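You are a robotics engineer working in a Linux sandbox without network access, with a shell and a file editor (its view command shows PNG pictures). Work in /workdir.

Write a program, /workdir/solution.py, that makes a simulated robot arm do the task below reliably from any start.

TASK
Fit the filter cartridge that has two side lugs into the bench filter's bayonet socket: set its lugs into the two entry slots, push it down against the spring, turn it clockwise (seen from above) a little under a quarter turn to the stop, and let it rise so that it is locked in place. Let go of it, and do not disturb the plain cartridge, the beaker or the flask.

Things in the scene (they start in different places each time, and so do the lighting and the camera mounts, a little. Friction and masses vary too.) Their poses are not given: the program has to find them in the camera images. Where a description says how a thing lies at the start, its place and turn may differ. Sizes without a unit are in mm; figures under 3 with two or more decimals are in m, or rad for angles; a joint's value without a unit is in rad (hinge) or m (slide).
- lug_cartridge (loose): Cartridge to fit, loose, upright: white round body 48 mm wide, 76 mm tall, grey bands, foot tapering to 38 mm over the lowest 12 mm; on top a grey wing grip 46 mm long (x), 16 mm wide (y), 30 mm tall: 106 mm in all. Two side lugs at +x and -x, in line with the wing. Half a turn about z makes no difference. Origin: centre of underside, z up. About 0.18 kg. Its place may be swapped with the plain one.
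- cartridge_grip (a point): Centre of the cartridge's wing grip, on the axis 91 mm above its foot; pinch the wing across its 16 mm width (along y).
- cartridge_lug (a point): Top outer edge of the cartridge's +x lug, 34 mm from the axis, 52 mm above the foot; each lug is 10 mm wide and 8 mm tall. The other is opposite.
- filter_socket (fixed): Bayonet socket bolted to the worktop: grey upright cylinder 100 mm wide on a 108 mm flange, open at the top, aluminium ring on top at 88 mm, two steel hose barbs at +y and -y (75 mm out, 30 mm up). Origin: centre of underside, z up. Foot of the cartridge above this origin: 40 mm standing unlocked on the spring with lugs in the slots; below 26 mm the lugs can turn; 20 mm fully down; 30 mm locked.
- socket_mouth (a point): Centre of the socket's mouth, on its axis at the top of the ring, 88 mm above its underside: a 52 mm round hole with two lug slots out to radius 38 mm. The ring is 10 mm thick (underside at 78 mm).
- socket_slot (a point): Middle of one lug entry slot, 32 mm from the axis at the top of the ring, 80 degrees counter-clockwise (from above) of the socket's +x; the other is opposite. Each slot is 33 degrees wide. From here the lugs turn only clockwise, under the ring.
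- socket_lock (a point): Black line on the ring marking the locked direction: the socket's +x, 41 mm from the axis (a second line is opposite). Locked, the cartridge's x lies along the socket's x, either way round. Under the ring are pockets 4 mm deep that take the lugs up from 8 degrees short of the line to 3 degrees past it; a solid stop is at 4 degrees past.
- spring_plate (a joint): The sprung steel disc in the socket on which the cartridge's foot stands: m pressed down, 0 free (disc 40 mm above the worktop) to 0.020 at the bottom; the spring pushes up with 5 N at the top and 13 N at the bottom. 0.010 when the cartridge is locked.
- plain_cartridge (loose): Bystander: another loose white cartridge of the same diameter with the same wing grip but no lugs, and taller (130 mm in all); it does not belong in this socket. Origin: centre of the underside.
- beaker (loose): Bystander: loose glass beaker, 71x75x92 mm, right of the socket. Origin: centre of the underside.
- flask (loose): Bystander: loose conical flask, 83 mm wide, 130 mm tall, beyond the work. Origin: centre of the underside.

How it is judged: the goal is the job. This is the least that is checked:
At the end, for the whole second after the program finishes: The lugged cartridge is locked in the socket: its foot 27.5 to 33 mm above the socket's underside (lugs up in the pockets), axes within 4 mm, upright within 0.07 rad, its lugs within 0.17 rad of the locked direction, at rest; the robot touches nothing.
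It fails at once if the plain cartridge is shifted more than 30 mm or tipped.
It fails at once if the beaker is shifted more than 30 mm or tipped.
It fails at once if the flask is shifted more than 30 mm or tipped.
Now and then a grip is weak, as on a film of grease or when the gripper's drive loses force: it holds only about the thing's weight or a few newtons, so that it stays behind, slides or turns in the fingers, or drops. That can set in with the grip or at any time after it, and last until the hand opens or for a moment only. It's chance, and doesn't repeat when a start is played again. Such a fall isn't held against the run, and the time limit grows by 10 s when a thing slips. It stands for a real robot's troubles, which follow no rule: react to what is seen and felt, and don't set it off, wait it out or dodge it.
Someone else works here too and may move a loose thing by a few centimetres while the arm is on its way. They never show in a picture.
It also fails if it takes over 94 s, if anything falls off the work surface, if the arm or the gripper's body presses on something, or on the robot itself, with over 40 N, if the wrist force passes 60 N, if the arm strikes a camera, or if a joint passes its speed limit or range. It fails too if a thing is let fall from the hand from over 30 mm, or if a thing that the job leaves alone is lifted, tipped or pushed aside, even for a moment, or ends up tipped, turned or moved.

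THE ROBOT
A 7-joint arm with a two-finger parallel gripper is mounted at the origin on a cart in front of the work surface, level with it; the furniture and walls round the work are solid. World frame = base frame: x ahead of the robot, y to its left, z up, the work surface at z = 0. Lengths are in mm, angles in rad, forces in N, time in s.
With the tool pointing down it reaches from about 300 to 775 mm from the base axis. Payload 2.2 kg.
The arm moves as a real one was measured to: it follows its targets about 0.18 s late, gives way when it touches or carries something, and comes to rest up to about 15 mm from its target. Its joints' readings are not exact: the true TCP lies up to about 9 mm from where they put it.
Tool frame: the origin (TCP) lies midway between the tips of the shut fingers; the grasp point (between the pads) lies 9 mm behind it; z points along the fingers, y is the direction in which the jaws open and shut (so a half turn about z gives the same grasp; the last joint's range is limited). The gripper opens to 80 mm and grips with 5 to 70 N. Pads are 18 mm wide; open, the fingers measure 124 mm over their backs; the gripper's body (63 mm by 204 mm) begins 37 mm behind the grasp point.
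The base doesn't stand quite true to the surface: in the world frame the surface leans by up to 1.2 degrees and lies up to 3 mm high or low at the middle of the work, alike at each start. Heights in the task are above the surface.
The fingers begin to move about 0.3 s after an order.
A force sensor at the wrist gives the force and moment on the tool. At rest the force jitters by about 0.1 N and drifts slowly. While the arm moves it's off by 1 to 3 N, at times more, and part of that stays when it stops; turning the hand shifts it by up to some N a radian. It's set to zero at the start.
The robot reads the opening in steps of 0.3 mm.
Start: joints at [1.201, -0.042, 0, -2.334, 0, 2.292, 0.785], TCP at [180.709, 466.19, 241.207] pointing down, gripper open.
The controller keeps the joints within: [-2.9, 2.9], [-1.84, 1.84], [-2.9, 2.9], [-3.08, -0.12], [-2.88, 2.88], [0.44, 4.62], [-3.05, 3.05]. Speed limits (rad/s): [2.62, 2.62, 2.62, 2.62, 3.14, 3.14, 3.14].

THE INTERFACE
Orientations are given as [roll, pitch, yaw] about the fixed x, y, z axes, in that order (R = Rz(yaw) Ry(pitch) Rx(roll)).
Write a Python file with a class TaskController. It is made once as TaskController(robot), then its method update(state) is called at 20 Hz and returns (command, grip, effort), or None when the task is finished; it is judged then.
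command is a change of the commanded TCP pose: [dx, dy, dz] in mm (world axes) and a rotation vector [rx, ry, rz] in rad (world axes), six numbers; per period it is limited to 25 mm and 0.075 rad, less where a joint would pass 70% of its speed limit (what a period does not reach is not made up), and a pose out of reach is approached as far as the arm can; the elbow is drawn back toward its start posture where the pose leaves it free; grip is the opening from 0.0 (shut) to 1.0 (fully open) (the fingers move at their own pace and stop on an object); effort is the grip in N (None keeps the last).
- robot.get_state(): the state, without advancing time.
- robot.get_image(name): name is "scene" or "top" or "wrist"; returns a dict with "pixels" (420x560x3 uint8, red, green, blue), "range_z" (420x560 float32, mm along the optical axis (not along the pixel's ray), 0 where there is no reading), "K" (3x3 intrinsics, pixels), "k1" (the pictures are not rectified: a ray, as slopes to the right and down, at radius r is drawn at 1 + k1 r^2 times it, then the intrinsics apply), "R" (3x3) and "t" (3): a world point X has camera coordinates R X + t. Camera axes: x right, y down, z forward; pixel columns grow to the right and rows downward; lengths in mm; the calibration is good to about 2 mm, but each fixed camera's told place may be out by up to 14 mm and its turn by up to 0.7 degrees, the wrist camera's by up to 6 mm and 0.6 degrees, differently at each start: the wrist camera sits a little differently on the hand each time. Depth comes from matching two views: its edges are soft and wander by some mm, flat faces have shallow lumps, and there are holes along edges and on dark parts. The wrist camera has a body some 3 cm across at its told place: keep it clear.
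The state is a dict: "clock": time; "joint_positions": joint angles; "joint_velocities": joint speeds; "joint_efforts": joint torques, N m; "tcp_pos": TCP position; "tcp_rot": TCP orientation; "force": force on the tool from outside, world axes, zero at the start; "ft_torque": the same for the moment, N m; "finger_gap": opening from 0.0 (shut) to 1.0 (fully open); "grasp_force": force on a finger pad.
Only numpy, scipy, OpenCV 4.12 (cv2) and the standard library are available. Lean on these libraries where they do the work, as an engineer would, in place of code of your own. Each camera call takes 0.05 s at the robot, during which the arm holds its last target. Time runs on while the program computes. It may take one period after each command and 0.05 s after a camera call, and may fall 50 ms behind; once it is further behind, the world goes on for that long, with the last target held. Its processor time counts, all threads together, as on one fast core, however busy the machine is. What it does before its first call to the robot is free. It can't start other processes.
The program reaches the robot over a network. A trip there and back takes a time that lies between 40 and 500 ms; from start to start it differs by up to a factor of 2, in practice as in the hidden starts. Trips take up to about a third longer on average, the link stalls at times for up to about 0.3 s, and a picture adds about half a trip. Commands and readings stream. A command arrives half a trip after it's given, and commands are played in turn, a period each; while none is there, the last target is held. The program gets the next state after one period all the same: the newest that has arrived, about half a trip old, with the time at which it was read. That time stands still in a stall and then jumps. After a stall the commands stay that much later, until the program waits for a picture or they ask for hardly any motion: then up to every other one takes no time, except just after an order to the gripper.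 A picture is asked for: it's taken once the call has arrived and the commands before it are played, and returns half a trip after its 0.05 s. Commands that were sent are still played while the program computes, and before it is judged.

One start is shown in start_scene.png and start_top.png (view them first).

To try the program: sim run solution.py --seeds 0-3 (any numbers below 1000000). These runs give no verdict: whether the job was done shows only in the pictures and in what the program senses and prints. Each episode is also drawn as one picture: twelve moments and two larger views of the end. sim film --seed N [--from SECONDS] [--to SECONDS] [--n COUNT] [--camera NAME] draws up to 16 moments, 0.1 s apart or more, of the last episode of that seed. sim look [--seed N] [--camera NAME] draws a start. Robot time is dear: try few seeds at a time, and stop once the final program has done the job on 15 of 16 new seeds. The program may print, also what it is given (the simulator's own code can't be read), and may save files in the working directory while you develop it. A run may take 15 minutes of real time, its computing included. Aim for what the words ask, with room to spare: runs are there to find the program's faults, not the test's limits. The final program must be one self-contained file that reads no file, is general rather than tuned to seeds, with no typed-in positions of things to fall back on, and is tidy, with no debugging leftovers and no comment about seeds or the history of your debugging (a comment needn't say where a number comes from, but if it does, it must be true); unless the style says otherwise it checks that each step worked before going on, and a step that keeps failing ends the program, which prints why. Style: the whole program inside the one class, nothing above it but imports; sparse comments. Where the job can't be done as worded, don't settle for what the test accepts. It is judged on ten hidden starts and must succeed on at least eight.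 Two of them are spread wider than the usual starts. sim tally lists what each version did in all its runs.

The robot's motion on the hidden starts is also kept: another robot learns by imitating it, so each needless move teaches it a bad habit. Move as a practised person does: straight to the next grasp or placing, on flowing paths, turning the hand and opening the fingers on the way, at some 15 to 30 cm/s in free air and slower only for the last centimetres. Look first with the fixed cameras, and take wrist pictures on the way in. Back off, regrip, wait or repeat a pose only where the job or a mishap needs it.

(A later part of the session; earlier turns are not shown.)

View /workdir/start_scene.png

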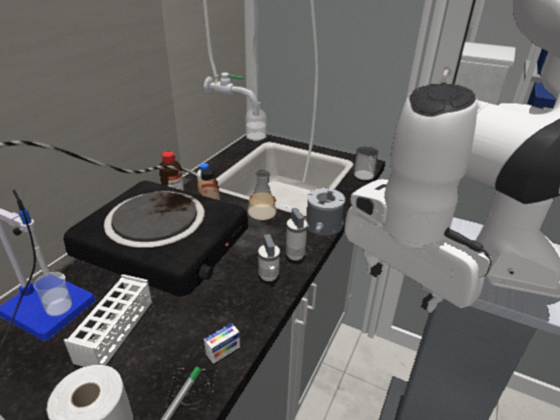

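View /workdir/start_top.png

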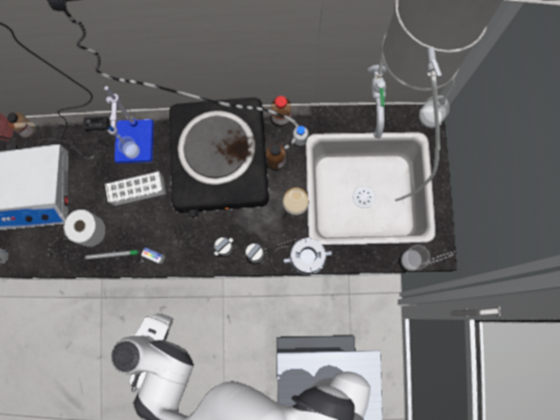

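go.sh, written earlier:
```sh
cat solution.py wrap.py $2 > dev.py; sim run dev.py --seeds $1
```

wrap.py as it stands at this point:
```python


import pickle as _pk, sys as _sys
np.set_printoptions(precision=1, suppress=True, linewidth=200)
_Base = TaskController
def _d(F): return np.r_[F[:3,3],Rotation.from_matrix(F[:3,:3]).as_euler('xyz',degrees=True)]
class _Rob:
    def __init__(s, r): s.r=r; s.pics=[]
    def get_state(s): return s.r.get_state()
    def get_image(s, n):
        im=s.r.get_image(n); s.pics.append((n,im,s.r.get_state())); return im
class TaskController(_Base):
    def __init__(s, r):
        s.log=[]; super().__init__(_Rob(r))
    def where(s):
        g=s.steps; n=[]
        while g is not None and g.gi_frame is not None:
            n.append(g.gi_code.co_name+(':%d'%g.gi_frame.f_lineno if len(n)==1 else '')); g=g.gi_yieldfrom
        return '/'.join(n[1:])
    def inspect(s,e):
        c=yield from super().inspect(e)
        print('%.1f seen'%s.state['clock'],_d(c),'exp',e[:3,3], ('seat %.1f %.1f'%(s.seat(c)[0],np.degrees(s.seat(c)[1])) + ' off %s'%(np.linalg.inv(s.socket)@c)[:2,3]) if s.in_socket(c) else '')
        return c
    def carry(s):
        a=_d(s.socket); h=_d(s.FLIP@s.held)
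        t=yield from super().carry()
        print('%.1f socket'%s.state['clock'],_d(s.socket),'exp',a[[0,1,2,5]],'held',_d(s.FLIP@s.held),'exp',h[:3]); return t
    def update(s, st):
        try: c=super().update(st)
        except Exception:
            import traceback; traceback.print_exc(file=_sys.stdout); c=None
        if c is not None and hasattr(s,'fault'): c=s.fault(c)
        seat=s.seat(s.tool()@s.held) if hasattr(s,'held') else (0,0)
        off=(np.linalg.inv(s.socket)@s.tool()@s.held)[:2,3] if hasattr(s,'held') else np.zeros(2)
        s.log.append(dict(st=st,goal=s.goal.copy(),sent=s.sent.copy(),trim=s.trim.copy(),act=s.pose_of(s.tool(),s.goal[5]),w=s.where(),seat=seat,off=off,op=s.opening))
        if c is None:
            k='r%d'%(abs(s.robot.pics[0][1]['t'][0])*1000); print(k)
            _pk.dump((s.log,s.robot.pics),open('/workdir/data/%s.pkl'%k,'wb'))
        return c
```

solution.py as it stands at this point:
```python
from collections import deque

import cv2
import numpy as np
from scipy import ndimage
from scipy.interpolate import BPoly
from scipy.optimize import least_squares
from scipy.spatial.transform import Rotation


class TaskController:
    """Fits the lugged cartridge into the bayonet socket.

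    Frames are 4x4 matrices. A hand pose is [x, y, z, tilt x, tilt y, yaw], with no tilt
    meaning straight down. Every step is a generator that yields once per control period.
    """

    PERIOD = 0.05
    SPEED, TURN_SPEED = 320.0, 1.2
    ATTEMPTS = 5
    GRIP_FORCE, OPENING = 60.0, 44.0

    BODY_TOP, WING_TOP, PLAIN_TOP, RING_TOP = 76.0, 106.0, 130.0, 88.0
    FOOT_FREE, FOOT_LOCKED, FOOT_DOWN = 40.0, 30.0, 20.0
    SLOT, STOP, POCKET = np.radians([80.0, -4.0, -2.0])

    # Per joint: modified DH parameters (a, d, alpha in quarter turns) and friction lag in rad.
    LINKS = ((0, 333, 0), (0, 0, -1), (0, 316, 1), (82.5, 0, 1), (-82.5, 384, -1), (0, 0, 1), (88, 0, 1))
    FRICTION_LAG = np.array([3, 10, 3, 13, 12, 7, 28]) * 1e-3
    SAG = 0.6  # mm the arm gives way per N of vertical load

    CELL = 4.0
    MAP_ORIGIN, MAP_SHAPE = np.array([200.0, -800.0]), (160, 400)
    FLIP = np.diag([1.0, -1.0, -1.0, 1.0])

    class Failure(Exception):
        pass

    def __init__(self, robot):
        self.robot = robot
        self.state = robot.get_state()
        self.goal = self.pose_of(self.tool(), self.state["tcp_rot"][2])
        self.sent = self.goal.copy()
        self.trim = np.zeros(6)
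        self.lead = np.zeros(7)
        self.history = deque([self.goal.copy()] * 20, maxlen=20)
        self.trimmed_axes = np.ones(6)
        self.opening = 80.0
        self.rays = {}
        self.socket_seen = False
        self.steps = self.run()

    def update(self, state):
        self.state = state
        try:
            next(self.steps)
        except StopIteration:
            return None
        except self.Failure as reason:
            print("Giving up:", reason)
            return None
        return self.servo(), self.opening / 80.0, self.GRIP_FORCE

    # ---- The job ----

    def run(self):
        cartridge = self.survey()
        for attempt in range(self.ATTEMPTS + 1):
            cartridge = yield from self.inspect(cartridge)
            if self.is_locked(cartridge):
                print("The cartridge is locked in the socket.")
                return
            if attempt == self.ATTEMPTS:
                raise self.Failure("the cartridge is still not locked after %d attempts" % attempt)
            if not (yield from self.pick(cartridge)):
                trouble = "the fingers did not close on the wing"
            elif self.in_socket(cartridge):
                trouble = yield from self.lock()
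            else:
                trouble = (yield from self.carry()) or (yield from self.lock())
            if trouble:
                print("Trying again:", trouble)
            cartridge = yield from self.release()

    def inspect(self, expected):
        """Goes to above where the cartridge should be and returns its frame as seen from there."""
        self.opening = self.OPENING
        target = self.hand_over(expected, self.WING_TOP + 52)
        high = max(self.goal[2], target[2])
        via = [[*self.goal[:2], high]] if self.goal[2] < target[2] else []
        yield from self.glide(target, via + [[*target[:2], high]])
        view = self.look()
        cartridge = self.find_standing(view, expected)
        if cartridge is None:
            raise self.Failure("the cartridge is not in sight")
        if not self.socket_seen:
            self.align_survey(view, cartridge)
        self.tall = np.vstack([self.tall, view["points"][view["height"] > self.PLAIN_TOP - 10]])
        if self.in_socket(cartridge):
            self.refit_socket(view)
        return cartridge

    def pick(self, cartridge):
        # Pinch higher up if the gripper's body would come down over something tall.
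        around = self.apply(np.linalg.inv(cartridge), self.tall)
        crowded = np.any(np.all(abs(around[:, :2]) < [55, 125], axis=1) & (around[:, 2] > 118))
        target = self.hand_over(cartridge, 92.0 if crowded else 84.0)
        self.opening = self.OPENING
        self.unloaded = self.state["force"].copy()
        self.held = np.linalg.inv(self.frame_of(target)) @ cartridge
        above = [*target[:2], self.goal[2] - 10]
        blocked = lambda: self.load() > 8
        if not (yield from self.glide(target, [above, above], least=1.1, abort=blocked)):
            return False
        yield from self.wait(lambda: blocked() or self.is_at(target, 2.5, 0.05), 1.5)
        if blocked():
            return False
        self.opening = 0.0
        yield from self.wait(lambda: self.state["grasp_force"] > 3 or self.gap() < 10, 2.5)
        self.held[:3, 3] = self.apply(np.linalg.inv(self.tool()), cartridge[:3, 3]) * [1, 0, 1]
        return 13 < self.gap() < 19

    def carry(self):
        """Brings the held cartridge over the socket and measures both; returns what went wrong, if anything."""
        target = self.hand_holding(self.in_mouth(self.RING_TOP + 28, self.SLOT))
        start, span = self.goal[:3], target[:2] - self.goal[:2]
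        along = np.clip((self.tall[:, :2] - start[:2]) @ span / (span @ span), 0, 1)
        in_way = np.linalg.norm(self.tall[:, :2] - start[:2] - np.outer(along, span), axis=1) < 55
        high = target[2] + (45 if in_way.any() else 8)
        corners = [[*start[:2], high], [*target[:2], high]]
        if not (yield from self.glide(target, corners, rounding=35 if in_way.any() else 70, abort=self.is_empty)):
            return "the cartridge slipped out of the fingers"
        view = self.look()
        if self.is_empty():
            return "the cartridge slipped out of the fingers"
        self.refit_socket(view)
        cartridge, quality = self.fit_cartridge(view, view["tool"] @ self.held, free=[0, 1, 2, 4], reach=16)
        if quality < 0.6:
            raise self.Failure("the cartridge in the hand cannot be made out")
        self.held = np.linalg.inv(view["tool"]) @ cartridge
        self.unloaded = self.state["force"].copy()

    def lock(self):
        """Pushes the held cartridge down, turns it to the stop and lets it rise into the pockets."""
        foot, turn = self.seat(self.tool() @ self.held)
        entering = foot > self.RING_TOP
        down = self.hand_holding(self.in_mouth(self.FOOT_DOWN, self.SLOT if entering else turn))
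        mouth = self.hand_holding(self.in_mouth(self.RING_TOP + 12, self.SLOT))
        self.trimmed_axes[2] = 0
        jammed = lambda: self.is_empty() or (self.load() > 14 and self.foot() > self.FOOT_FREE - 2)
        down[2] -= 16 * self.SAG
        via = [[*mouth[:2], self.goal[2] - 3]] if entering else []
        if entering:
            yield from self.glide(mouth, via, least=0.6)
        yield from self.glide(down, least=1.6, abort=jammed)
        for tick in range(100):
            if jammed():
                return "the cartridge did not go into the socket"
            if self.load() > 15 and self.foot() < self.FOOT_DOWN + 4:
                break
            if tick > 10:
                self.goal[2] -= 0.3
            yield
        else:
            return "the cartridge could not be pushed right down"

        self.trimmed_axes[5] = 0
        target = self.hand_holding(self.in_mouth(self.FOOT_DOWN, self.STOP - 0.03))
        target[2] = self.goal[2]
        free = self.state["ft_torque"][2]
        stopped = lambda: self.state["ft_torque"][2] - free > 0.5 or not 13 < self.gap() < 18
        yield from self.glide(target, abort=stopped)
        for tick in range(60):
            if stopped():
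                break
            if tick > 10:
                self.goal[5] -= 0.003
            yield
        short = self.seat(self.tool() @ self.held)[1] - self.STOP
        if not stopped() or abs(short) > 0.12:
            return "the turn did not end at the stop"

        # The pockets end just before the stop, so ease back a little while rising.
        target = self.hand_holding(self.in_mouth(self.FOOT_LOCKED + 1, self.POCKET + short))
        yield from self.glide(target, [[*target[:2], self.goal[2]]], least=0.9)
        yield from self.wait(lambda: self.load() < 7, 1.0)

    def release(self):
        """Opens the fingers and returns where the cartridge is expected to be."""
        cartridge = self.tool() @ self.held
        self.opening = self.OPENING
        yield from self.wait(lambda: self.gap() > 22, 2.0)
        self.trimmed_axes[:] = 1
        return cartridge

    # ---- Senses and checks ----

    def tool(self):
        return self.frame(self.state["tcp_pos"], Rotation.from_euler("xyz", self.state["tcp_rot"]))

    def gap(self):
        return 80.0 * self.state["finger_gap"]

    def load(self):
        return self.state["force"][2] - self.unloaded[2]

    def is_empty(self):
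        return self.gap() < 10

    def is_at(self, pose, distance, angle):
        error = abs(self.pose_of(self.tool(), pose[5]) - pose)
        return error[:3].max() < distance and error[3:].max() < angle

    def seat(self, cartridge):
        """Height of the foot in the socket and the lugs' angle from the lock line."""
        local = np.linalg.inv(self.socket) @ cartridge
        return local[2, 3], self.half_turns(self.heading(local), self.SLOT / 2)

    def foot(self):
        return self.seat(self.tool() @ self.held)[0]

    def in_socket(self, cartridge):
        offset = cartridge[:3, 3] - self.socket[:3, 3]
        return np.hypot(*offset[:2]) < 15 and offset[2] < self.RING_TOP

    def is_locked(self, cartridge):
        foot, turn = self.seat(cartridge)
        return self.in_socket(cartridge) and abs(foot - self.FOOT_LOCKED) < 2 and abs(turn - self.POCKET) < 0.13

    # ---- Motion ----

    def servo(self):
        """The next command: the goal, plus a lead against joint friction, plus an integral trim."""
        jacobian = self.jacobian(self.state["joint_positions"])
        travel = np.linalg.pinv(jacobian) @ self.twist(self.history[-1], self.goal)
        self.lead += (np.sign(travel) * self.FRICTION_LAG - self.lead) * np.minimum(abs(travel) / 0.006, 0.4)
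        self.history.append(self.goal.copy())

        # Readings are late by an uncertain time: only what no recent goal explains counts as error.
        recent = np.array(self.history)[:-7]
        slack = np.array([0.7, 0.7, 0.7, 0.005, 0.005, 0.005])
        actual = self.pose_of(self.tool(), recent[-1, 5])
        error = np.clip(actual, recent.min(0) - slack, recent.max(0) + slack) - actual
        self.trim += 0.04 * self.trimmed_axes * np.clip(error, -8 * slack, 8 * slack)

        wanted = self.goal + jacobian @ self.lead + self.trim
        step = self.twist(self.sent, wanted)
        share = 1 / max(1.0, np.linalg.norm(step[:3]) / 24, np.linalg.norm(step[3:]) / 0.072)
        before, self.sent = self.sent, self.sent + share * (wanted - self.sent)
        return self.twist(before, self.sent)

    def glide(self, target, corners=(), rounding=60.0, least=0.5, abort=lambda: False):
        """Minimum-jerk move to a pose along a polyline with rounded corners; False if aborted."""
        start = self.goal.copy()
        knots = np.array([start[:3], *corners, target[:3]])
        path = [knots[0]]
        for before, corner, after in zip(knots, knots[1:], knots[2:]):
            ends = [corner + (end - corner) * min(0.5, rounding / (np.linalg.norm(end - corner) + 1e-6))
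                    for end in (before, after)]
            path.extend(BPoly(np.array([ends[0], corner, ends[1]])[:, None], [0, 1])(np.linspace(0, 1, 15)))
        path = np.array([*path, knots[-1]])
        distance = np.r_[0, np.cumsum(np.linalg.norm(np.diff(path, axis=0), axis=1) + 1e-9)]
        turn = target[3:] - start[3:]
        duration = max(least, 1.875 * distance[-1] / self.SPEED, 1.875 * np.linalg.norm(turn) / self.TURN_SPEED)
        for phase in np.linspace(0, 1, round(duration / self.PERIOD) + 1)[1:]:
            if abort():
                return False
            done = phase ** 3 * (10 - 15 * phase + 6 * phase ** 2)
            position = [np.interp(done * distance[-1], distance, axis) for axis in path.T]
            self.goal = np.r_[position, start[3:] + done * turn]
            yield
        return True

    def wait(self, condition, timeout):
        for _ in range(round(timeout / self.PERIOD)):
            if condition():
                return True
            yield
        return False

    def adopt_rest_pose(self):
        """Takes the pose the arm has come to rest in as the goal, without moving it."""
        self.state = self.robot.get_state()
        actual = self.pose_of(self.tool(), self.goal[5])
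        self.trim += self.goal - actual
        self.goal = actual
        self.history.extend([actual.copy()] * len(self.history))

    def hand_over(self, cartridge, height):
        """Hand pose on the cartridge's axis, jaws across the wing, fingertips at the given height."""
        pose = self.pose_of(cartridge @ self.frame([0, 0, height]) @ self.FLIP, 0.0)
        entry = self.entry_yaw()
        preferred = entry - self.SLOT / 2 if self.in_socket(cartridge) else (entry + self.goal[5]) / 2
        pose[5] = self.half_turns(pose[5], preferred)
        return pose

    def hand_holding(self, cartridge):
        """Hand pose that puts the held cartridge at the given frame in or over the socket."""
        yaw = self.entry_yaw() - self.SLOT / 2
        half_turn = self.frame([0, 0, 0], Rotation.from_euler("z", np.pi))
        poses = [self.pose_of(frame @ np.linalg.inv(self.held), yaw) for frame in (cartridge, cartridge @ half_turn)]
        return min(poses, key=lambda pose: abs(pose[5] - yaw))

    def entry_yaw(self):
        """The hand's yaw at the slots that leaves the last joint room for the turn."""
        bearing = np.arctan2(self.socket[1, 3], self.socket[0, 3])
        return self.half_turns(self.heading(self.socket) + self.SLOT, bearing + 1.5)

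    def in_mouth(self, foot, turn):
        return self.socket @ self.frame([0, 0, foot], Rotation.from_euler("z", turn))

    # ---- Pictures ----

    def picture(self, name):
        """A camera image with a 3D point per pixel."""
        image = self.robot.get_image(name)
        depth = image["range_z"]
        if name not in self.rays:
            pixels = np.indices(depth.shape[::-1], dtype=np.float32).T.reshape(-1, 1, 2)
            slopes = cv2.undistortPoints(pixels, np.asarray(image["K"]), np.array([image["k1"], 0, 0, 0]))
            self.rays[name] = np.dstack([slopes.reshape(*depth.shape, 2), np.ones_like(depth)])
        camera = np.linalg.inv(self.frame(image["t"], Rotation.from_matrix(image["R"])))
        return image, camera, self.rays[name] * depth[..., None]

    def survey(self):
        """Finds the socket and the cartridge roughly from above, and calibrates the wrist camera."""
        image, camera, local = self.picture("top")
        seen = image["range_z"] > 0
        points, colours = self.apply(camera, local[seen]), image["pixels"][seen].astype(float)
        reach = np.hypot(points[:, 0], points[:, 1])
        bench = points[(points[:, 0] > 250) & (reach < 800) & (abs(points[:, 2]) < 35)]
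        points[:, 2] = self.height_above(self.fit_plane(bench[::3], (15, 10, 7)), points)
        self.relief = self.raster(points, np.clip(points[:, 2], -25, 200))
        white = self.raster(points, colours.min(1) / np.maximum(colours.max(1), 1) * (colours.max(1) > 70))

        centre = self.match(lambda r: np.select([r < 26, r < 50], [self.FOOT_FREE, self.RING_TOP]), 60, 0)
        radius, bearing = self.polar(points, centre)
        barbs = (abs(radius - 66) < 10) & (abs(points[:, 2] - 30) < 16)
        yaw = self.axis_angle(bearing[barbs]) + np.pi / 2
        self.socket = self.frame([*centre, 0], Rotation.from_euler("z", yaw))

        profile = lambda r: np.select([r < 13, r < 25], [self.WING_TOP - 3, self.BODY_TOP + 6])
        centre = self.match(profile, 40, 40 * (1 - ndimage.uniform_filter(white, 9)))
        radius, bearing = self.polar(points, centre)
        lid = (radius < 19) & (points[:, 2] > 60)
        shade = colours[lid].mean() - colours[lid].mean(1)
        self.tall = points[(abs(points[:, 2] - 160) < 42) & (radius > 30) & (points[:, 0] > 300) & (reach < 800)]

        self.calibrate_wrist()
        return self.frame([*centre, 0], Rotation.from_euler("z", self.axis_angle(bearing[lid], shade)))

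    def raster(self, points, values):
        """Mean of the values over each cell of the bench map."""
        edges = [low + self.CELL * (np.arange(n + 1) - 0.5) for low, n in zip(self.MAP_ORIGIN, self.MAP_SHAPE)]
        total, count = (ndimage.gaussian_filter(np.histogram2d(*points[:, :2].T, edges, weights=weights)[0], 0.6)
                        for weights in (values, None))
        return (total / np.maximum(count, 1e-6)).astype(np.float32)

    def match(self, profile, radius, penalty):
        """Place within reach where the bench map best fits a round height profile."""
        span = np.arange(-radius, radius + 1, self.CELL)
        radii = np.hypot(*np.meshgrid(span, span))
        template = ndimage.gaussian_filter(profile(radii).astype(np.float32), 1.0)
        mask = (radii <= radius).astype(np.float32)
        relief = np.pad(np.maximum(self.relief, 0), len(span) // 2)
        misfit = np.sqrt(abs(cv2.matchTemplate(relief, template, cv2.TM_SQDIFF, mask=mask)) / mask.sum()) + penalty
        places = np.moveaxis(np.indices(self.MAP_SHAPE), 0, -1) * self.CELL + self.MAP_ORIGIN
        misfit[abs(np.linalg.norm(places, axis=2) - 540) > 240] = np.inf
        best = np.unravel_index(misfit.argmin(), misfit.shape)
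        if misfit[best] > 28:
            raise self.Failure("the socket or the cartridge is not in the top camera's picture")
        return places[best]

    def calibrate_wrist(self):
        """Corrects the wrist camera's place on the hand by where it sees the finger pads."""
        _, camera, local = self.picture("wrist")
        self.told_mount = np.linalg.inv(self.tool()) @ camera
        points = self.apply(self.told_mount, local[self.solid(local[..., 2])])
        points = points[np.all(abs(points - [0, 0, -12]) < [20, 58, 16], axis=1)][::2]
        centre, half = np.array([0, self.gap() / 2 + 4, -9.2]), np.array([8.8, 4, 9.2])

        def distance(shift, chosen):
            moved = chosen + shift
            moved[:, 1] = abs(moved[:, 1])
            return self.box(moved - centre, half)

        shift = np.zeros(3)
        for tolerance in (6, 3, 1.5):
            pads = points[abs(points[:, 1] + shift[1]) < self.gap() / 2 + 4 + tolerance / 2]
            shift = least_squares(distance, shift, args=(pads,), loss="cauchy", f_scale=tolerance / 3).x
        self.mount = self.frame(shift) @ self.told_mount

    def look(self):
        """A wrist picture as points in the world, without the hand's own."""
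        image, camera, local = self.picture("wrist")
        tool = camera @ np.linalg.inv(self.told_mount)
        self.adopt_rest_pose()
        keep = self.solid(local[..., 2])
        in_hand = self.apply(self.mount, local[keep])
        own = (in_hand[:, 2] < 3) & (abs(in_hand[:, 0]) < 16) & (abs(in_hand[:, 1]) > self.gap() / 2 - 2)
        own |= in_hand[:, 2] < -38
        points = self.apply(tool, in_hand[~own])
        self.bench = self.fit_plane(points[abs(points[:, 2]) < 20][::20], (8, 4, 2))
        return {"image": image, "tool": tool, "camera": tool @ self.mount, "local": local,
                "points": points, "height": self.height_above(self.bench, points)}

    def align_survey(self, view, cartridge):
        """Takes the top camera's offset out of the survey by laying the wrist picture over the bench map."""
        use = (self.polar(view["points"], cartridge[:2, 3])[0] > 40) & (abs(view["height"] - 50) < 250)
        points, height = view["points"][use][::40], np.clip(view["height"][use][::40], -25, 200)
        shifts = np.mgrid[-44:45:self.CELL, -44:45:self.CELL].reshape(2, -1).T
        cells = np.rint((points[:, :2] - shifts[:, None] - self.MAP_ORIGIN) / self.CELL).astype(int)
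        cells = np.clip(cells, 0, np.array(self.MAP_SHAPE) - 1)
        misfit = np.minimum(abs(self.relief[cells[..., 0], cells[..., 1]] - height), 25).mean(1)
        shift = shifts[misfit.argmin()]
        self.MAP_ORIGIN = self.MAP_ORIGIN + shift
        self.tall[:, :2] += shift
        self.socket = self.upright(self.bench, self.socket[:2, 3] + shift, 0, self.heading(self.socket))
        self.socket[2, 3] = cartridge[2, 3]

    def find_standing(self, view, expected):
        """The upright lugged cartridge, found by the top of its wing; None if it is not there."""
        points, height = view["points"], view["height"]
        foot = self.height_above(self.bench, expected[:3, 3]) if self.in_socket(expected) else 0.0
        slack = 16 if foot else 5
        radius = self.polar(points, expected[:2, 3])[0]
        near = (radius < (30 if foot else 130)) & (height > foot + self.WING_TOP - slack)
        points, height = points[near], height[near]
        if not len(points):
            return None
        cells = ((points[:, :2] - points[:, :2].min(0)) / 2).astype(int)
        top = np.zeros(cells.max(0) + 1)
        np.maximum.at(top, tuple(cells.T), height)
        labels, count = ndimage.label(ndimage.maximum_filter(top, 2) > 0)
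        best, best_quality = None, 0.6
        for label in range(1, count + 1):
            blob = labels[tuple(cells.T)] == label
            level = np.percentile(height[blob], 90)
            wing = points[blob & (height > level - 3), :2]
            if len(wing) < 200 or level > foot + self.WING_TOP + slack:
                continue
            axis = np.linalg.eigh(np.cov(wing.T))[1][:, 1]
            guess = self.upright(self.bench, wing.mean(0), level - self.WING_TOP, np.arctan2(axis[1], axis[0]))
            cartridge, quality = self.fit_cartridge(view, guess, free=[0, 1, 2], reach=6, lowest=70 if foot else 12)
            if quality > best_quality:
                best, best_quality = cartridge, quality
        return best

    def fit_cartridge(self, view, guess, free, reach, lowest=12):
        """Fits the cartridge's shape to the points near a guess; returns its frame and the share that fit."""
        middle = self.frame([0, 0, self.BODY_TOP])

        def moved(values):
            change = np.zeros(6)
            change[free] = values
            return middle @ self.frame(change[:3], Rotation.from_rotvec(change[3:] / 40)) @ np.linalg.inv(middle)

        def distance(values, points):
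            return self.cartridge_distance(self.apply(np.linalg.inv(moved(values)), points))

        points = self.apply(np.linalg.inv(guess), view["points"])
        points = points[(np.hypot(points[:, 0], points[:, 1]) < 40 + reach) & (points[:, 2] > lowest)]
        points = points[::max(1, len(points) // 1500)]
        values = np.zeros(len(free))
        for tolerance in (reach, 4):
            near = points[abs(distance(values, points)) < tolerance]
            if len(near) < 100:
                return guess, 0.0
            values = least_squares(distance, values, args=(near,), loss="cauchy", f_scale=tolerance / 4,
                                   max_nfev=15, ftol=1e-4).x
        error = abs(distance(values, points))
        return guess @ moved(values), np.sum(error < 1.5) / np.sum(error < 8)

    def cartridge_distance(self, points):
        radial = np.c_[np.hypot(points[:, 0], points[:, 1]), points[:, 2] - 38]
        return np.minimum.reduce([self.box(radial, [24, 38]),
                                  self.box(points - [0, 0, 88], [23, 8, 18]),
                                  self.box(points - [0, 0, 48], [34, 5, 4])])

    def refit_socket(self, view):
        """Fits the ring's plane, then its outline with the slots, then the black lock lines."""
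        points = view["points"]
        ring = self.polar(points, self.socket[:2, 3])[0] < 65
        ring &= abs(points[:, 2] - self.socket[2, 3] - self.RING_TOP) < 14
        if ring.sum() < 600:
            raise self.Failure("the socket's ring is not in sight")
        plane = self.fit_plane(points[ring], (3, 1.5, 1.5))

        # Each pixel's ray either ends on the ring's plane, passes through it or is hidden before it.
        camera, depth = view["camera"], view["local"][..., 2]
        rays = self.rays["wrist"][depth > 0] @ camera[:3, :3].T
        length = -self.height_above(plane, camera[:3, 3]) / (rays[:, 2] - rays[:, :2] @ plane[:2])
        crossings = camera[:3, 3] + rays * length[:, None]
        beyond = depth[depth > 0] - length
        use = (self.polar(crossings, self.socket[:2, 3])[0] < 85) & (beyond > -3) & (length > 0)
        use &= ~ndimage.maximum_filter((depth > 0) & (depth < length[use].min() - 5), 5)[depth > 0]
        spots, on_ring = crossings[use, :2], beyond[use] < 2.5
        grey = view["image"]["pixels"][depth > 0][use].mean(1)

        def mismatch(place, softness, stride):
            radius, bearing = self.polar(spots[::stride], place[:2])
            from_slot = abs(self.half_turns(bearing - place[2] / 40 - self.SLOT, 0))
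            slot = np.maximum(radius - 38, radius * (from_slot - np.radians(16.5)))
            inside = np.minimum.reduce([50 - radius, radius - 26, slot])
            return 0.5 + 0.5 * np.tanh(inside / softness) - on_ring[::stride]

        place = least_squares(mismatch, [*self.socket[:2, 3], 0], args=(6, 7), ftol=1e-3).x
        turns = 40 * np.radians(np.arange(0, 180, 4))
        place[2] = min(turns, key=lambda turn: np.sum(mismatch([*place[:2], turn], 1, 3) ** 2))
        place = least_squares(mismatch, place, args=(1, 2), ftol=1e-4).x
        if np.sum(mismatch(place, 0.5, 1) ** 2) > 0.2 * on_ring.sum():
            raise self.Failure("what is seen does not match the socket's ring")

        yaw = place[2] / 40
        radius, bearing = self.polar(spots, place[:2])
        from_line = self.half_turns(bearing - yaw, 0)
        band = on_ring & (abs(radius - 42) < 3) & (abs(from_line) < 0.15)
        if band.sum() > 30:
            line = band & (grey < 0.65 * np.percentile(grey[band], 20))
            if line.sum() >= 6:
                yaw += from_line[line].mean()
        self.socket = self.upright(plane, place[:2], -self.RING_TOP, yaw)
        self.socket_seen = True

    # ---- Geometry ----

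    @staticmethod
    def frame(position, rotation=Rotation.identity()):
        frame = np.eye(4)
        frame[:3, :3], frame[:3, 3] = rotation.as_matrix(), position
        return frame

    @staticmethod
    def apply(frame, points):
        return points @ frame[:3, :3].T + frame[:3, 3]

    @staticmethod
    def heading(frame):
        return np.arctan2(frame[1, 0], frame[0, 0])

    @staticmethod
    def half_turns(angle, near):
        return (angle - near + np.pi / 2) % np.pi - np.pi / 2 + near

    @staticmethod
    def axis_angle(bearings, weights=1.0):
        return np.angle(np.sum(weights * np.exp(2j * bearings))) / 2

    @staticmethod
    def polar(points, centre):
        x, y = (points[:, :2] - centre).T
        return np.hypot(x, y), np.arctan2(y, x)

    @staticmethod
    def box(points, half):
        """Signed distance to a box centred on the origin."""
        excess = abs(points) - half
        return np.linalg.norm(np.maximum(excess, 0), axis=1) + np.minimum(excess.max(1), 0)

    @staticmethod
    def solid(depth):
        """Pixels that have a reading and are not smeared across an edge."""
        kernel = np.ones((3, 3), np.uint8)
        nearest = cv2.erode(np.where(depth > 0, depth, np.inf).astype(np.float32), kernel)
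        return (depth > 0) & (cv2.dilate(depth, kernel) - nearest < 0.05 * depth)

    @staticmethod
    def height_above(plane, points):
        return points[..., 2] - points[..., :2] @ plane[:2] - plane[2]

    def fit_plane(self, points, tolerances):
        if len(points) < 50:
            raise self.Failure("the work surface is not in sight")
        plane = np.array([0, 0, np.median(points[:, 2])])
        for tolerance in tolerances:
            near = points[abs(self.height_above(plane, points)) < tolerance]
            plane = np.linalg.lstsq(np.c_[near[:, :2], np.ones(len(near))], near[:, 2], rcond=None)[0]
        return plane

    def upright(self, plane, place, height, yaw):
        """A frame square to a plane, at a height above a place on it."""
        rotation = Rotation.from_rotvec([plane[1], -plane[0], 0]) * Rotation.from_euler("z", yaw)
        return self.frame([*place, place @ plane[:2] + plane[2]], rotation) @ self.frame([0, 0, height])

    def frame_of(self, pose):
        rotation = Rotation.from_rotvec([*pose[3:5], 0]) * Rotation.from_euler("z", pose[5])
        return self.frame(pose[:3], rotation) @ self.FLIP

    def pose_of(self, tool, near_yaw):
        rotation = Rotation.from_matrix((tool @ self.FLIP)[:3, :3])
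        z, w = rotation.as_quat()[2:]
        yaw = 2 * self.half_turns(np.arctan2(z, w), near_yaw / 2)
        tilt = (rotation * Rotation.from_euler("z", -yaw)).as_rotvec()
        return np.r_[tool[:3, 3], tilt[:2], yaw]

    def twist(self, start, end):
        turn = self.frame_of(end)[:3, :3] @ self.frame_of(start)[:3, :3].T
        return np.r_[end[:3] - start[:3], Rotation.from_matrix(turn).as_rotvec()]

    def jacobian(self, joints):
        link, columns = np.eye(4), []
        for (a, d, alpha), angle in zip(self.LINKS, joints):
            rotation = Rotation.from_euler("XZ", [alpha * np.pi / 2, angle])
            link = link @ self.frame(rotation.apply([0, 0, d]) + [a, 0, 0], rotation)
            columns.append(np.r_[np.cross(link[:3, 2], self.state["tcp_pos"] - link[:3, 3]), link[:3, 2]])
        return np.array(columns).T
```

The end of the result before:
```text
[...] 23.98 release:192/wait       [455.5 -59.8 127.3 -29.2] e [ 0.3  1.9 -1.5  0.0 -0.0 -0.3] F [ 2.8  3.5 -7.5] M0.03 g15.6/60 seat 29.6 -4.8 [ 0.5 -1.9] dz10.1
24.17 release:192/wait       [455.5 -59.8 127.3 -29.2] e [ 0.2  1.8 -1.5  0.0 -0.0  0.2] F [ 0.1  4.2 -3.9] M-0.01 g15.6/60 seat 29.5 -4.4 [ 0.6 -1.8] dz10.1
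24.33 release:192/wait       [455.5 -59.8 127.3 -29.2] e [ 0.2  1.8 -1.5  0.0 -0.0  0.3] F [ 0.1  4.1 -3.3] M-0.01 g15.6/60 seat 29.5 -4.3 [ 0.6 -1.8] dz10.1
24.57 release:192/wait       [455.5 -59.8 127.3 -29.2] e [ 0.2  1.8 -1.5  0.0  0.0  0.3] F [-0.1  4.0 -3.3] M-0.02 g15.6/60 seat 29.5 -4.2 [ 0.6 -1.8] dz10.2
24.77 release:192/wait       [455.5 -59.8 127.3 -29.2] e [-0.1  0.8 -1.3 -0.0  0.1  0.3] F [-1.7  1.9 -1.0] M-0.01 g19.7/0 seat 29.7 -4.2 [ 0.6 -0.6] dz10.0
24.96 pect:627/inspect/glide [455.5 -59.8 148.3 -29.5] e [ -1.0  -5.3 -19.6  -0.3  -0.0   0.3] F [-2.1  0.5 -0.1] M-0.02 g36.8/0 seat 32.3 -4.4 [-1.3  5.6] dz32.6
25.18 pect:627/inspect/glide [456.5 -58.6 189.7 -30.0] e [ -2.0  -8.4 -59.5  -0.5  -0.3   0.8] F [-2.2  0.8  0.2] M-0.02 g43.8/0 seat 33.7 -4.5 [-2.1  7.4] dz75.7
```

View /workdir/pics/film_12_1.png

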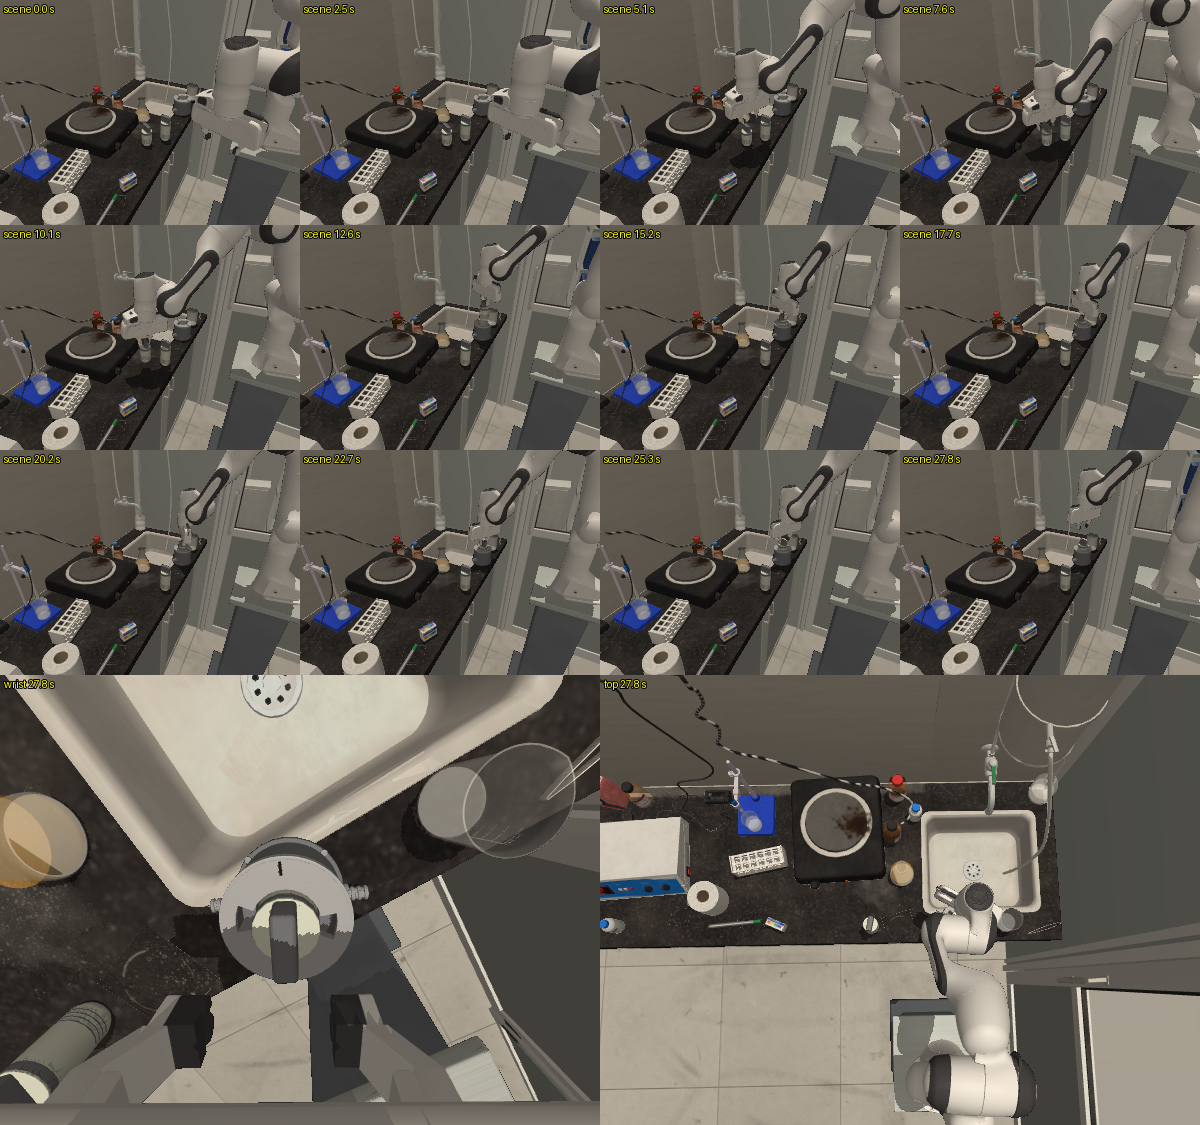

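```bash
cd /workdir; python3 - <<'E'
s=open('solution.py').read()
def rep(a,b):
    global s
    assert s.count(a)==1,a
    s=s.replace(a,b)
def sect(a,b,new):
    global s
    i=s.index(a);j=s.index(b,i);s=s[:i]+new+s[j:]
rep("SAG = 0.6","SAG = 1.7")
sect("    def run(self):","    # ---- Senses",'''    def run(self):
        cartridge = self.survey()
        for attempt in range(self.ATTEMPTS + 1):
            cartridge = yield from self.inspect(cartridge)
            if self.is_locked(cartridge):
                print("The cartridge is locked in the socket.")
                return
            if attempt == self.ATTEMPTS:
                raise self.Failure("the cartridge is still not locked after %d attempts" % attempt)
            try:
                yield from self.pick(cartridge)
                yield from self.push_down() if self.in_socket(cartridge) else self.insert()
                yield from self.turn_and_rise()
            except self.Mishap as reason:
                print("Trying again:", reason)
            cartridge = yield from self.release()

    def inspect(self, expected):
        """Goes to above where the cartridge should be and returns its frame as seen from there."""
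        self.opening = self.OPENING
        target = self.hand_over(expected, self.WING_TOP + 52)
        if self.in_socket(expected):
            target[3:] = self.goal[3:]
        yield from self.glide(target, [[*self.goal[:2], target[2]]] if self.goal[2] < target[2] else [], least=0.8)
        view = self.look()
        if self.in_socket(expected):
            self.refit_socket(view)
        cartridge = self.find_standing(view, expected)
        if cartridge is None:
            raise self.Failure("the cartridge is not in sight")
        if not self.aligned:
            self.align_survey(view, cartridge)
        tall = (view["height"] > self.PLAIN_TOP - 10) & (self.polar(view["points"], cartridge[:2, 3])[0] > 32)
        self.tall = np.vstack([self.tall, view["points"][tall]])
        return cartridge

    def pick(self, cartridge):
        # Pinch higher up if the gripper's body would come down over something tall.
        around = self.apply(np.linalg.inv(cartridge), self.tall)
        crowded = np.any(np.all(abs(around[:, :2]) < [50, 120], axis=1) & (around[:, 2] > 118))
        target = self.hand_over(cartridge, 92.0 if crowded else 84.0)
        cartridge = self.frame_of(target) @ self.FLIP @ self.frame([0, 0, -92.0 if crowded else -84.0])
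        self.held = np.linalg.inv(self.frame_of(target)) @ cartridge
        self.unloaded = self.state["force"].copy()
        blocked = lambda: self.load() > 6
        astride = lambda: np.all(abs(self.apply(np.linalg.inv(self.frame_of(target)), self.state["tcp_pos"])) < [8, 5, 9])
        yield from self.glide(target, [self.apply(cartridge, np.array([0, 0, 140]))], least=1.1, abort=blocked)
        yield from self.wait(lambda: blocked() or astride(), 3.0)
        if blocked() or not astride():
            raise self.Mishap("the fingers did not get down round the wing")
        self.opening = 0.0
        if not (yield from self.wait(lambda: self.gap() < 21, 2.5)):
            raise self.Mishap("the fingers did not close on the wing")
        self.held[:3, 3] = self.apply(np.linalg.inv(self.tool()), cartridge[:3, 3]) * [1, 0, 1]

    def insert(self):
        """Carries the cartridge over the socket, measures both there and pushes it in."""
        hover = self.hand_holding(self.RING_TOP + 28, self.SLOT)
        start, span = self.goal[:2], hover[:2] - self.goal[:2]
        along = np.clip((self.tall[:, :2] - start) @ span / (span @ span), 0, 1)
        in_way = np.any(np.linalg.norm(self.tall[:, :2] - start - np.outer(along, span), axis=1) < 50)
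        high = hover[2] + (42 if in_way else 6)
        yield from self.glide(hover, [[*start, high], [*hover[:2], high]], 35 if in_way else 70, abort=self.check_hold)
        gripped = self.held
        for _ in range(3):
            view = self.look()
            self.check_hold()
            self.refit_socket(view)
            cartridge, quality = self.fit_cartridge(view, view["tool"] @ self.held, free=[0, 1, 2, 4], reach=16)
            if quality < 0.6:
                raise self.Failure("the cartridge in the hand cannot be made out")
            self.held = np.linalg.inv(view["tool"]) @ cartridge
            self.unloaded = self.state["force"].copy()
            shift = np.linalg.inv(gripped) @ self.held
            slipped = abs(shift[2, 3]) > 4 or abs(shift[0, 2]) > 0.08
            mouth = self.hand_holding(self.RING_TOP + 8, self.SLOT)
            yield from self.glide(mouth, [[*mouth[:2], mouth[2] + 10]], least=0.6, abort=self.check_hold)
            if (yield from self.press(self.FOOT_FREE if slipped else self.FOOT_DOWN, self.SLOT)):
                if slipped:
                    raise self.Mishap("the cartridge shifted in the fingers, so it needs a fresh grip")
                return
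            print("Trying again: the cartridge caught on the ring")
            self.trimmed_axes[:] = 1
            yield from self.glide(self.hand_holding(self.RING_TOP + 28, self.SLOT), abort=self.check_hold)
        raise self.Failure("the cartridge keeps catching on the ring")

    def push_down(self):
        """Pushes down a cartridge that was gripped in the socket."""
        foot, turn = self.seat(self.tool() @ self.held)
        if foot > self.FOOT_FREE - 5:
            turn = self.SLOT
            yield from self.glide(self.hand_holding(foot, turn), abort=self.check_hold)
        if not (yield from self.press(self.FOOT_DOWN, turn)):
            raise self.Mishap("the lugs caught on the ring")

    def press(self, foot, turn):
        """Lowers the foot onto the spring or right down to the bottom; False if it catches on the ring."""
        force = np.interp(foot, [self.FOOT_DOWN, self.FOOT_FREE], [14.0, 2.0])
        start, target = self.goal.copy(), self.hand_holding(foot, turn)
        self.trimmed_axes[2] = 0
        speed = 0.0
        for _ in range(160):
            self.check_hold()
            height = self.foot()
            if height < self.RING_TOP - 12:
                self.trimmed_axes[:2] = 0
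            if self.load() > force and height < foot + 6:
                return True
            if self.load() > 12 and height > self.FOOT_FREE - 2:
                return False
            # The arm is soft: aim below the target by its sag, then let the force decide.
            remaining = self.goal[2] - target[2] + self.SAG * (force - 1)
            speed = min(speed + 15, 65, max(5 * remaining, 1.0 * (force + 3 - self.load())))
            self.goal[2] -= speed * self.PERIOD
            done = np.clip((start[2] - self.goal[2]) / max(start[2] - target[2], 1), 0, 1)
            self.goal[:2] = start[:2] + done * (target[:2] - start[:2])
            yield
        raise self.Mishap("the cartridge could not be pushed right down")

    def turn_and_rise(self):
        self.trimmed_axes[[0, 1, 2, 5]] = 0
        target = self.hand_holding(self.FOOT_DOWN, self.STOP - 0.09)
        target[2] = self.goal[2]
        free = self.state["ft_torque"][2]
        short = lambda: self.seat(self.tool() @ self.held)[1] - self.STOP
        stopped = lambda: self.state["ft_torque"][2] - free > (0.3 if short() < 0.06 else 0.8) or self.gap() > 18
        yield from self.glide(target, abort=stopped)
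        for tick in range(50):
            self.check_hold()
            if stopped():
                break
            self.goal[5] -= 0.003 * (tick > 12)
            yield
        reached, error = stopped() and self.gap() < 18, short()
        if not reached or abs(error) > 0.1:
            raise self.Mishap("the turn did not end at the stop")

        # The pockets end just before the stop, so ease back a little while rising.
        target = self.hand_holding(self.FOOT_LOCKED + 2, self.POCKET + error)
        target[5] += self.FRICTION_LAG[6]
        yield from self.glide(target, least=0.9)
        yield from self.wait(lambda: self.load() < 8, 1.0)

    def release(self):
        """Opens the fingers and returns where the cartridge is expected to be."""
        cartridge = self.tool() @ self.held
        self.opening = self.OPENING
        if not self.trimmed_axes[2]:
            yield from self.glide(self.pose_of(self.tool(), self.goal[5]), least=0.3)
        if not (yield from self.wait(lambda: self.gap() > 19, 2.5)):
            raise self.Failure("the fingers do not open")
        self.trimmed_axes[:] = 1
        foot = min(self.seat(cartridge)[0], self.FOOT_FREE) if self.over_socket(cartridge) else 0.0
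        return self.upright(self.bench, cartridge[:2, 3], foot, self.heading(cartridge))

''')
rep('''    def is_empty(self):
        return self.gap() < 10

    def is_at(self, pose, distance, angle):
        error = abs(self.pose_of(self.tool(), pose[5]) - pose)
        return error[:3].max() < distance and error[3:].max() < angle
''','''    def check_hold(self):
        if self.gap() < 10:
            raise self.Mishap("the cartridge slipped out of the fingers")
''')
rep('''    def in_socket(self, cartridge):
        offset = cartridge[:3, 3] - self.socket[:3, 3]
        return np.hypot(*offset[:2]) < 15 and offset[2] < self.RING_TOP
''','''    def in_socket(self, cartridge):
        return np.linalg.norm(cartridge[:2, 3] - self.socket[:2, 3]) < 30
''')
s=s.replace("self.over_socket","self.in_socket")
rep('''    class Failure(Exception):
        pass
''','''    class Mishap(Exception):
        """A step went wrong; let go, look and try again."""

    class Failure(Exception):
        """The job cannot be finished."""
''')
rep("self.socket_seen = False","self.aligned = False")
rep("        self.socket_seen = True\n","")
rep("        self.socket[2, 3] = cartridge[2, 3]\n","        self.socket[2, 3] = cartridge[2, 3]\n        self.aligned = True\n")
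rep('''    def hand_holding(self, cartridge):
        """Hand pose that puts the held cartridge at the given frame in or over the socket."""
        yaw = self.entry_yaw() - self.SLOT / 2
        half_turn = self.frame([0, 0, 0], Rotation.from_euler("z", np.pi))
        poses = [self.pose_of(frame @ np.linalg.inv(self.held), yaw) for frame in (cartridge, cartridge @ half_turn)]
        return min(poses, key=lambda pose: abs(pose[5] - yaw))
''','''    def hand_holding(self, foot, turn):
        """Hand pose that puts the held cartridge on the socket's axis at a height and an angle from the lock line."""
        yaw = self.entry_yaw() - self.SLOT / 2
        frames = [self.socket @ self.frame([0, 0, foot], Rotation.from_euler("z", turn + half)) for half in (0, np.pi)]
        poses = [self.pose_of(frame @ np.linalg.inv(self.held), yaw) for frame in frames]
        return min(poses, key=lambda pose: abs(pose[5] - yaw))
''')
rep('''    def in_mouth(self, foot, turn):
        return self.socket @ self.frame([0, 0, foot], Rotation.from_euler("z", turn))

''','')
rep('''        self.lead += (np.sign(travel) * self.FRICTION_LAG - self.lead) * np.minimum(abs(travel) / 0.006, 0.4)
''','''        lead = (np.sign(travel) * self.FRICTION_LAG - self.lead) * np.minimum(abs(travel) / 0.006, 0.4)
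        self.lead += lead
''')
rep('''        self.trim += 0.04 * self.trimmed_axes * np.clip(error, -8 * slack, 8 * slack)

        wanted = self.goal + jacobian @ self.lead + self.trim''','''        self.trim += self.trimmed_axes * (jacobian @ lead + 0.04 * np.clip(error, -8 * slack, 8 * slack))

        wanted = self.goal + self.trim''')
open('solution.py','w').write(s)
w=open('wrap.py').read()
i=w.index("    def carry(s)");j=w.index("    def update")
w=w[:i]+'''    def press(s,f,t):
        print('%.1f press socket'%s.state['clock'],_d(s.socket),'held',_d(s.FLIP@s.held))
        r=yield from super().press(f,t)
        print('%.1f pressed foot %.1f load %.1f'%(s.state['clock'],s.foot(),s.load()),s.state['force']); return r
    def pick(s,c):
        yield from super().pick(c)
        print('%.1f picked'%s.state['clock'],'err in tool',s.apply(np.linalg.inv(s.tool()),c[:3,3]),'sock guess',_d(s.socket)[[0,1,2,5]])
    def release(s):
        print('%.1f release seat'%s.state['clock'],np.array(s.seat(s.tool()@s.held))*[1,57.3],'maxM %.2f'%max(l['st']['ft_torque'][2] for l in s.log),s.state['force'])
        return (yield from super().release())
'''+w[j:]
open('wrap.py','w').write(w)
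E
bash go.sh 2-7
```

```text
seed 2: ran (21.82 s, 0.68 s of it while the program computed)
  peaks (forces smoothed over 0.04 s; joint_speed as a share of its limit): {'wrist_N': 24.75, 'joint_speed': 0.36}; upsets: ['lug_cartridge was moved 19 mm at 3.0 s']
  printed:
    3.8 seen [521.  270.8   3.7  -0.    2.2 132.6] exp [512. 296.   0.] 
    7.6 picked err in tool [-1.1 -4.3 92.7] sock guess [452.  -44.    3.7 160.5]
    11.8 press socket [448.  -47.4   5.3   1.4   1.4 159.1] held [  1.6   0.7 -93.    0.   -0.6   0. ]
    13.9 pressed foot 19.8 load 17.1 [-6.1  1.1 15.6]
    17.9 release seat [29.2 -1.7] maxM 0.62 [-4.2 -0.4  6.2]
    20.2 seen [447.  -46.1  35.2   1.5   1.3 158.7] exp [448.4 -42.7  34. ] seat 30.0 -0.7 off [-0.9 -0.7]
    The cartridge is locked in the socket.
    r160586
seed 3: ran (22.01 s, 0.6 s of it while the program computed)
  peaks (forces smoothed over 0.04 s; joint_speed as a share of its limit): {'wrist_N': 25.65, 'joint_speed': 0.54}; upsets: ['lug_cartridge was moved 25 mm at 2.6 s']
  printed:
    3.9 seen [444.6 270.3   2.3   0.9   1.1 172.9] exp [452. 244.   0.] 
    7.2 picked err in tool [ 5.   3.3 85.6] sock guess [448.  -56.    2.3  16.1]
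    11.5 press socket [441.2 -56.3   5.7  -1.9  -0.3   4.5] held [  3.8  -0.2 -85.4   0.   -0.7   0. ]
    13.6 pressed foot 19.4 load 20.5 [-5.6  0.7 17.5]
    17.9 release seat [28.2 -3.9] maxM 0.66 [-1.3 -0.5  5. ]
    20.3 seen [ 441.6  -52.2   35.5    1.4    0.6 -178.3] exp [441.6 -51.2  31.3] seat 29.8 -3.3 off [1.5 1.4]
    The cartridge is locked in the socket.
    r137973
seed 4: ran (22.57 s, 0.6 s of it while the program computed)
  peaks (forces smoothed over 0.04 s; joint_speed as a share of its limit): {'wrist_N': 23.12, 'joint_speed': 0.52}
  printed:
    3.9 seen [506.5 380.1   2.8   0.    2.1 135.3] exp [488. 392.   0.] 
    7.8 picked err in tool [-0.2  1.6 82.2] sock guess [488.   48.    2.8 164. ]
    12.1 press socket [489.2  46.3   4.9   1.4   1.2 159. ] held [  2.4  -0.4 -82.6   0.    0.1  -0. ]
    14.7 pressed foot 19.6 load 14.4 [-4.4 -0.1 13.1]
    18.7 release seat [29.7 -2.4] maxM 0.74 [  7.2   0.  -12.9]
    20.9 seen [489.4  48.8  34.8   0.9   1.4 157.1] exp [489.8  50.7  34.6] seat 30.0 -2.5 off [-0.4 -1.1]
    The cartridge is locked in the socket.
    r153479
seed 5: ran (24.27 s, 0.68 s of it while the program computed)
  peaks (forces smoothed over 0.04 s; joint_speed as a share of its limit): {'wrist_N': 26.48, 'joint_speed': 0.38}
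  printed:
    3.6 seen [452.  305.4   2.7  -0.7   1.6 116.8] exp [452. 312.   0.] 
    Trying again: the fingers did not get down round the wing
    5.2 release seat [ -2.9 120.1] maxM 0.02 [ 0.8 -0.1  8.6]
    6.6 seen [452.  305.6   2.6  -0.7   1.6 117.1] exp [441.5 307.2   2.8] 
    10.7 picked err in tool [ 0.4  0.7 82.5] sock guess [440.   16.    2.7 175.9]
    14.2 press socket [442.4   7.1   5.4   1.4   1.2 165.7] held [  2.7  -0.1 -85.4  -0.   -0.2  -0. ]
    16.4 pressed foot 19.1 load 19.7 [-7.5  0.4 18.1]
    20.4 release seat [29.4 -2.5] maxM 0.71 [ 13.4  -1.  -25.8]
    22.6 seen [442.3   9.4  35.    1.3   1.3 163. ] exp [442.   12.2  35.2] seat 29.8 -3.5 off [-1.1 -1.4]
    The cartridge is locked in the socket.
    r149324
seed 6: ran (20.87 s, 0.52 s of it while the program computed)
  peaks (forces smoothed over 0.04 s; joint_speed as a share of its limit): {'wrist_N': 25.12, 'joint_speed': 0.52}
  printed:
    3.8 seen [ 433.9  259.7    2.6    1.     0.9 -177.8] exp [432. 256.   0.] 
    6.9 picked err in tool [ 2.6  3.2 87.7] sock guess [456.   20.    2.6 165.9]
    10.2 press socket [454.3  17.1   5.2   1.4   1.1 160.3] held [  1.7  -0.7 -87.7   0.   -0.6  -0. ]
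    12.5 pressed foot 17.5 load 17.7 [-5.9  0.9 15.4]
    16.7 release seat [27.2 -1.8] maxM 0.74 [ 3.2  0.1 -1.8]
    19.3 seen [455.7  20.9  34.9   1.    1.2 159.4] exp [454.5  22.1  32.6] seat 29.8 -1.3 off [-1.4 -1.2]
    The cartridge is locked in the socket.
    r112160
seed 7: ran (24.0 s, 0.67 s of it while the program computed)
  peaks (forces smoothed over 0.04 s; joint_speed as a share of its limit): {'wrist_N': 26.35, 'joint_speed': 0.51}
  printed:
    4.9 seen [500.  363.7   2.6   0.1   2.2 144.8] exp [500. 376.   0.] 
    7.9 picked err in tool [-5.1  2.1 76.3] sock guess [464.   40.    2.6 165.3]
    12.5 press socket [459.1  37.3   5.    1.7   1.2 166.7] held [ -1.9  -0.6 -76.5   0.    1.3  -0. ]
    15.0 pressed foot 19.4 load 19.3 [-6.6 -0.8 18. ]
    19.5 release seat [27.  -3.2] maxM 0.60 [-2.3 -1.5  6.4]
    22.2 seen [458.5  41.6  34.7   1.3   1.  165.4] exp [459.2  42.6  31.9] seat 29.9 -2.1 off [-0.7 -2.4]
    The cartridge is locked in the socket.
    r123007
seed 2 drawn, picture: /workdir/pics/film_18_2.png
seed 3 drawn, picture: /workdir/pics/film_18_3.png
seed 4 drawn, picture: /workdir/pics/film_18_4.png
seed 5 drawn, picture: /workdir/pics/film_18_5.png
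seed 6 drawn, picture: /workdir/pics/film_18_6.png
seed 7 drawn, picture: /workdir/pics/film_18_7.png
6 run
```

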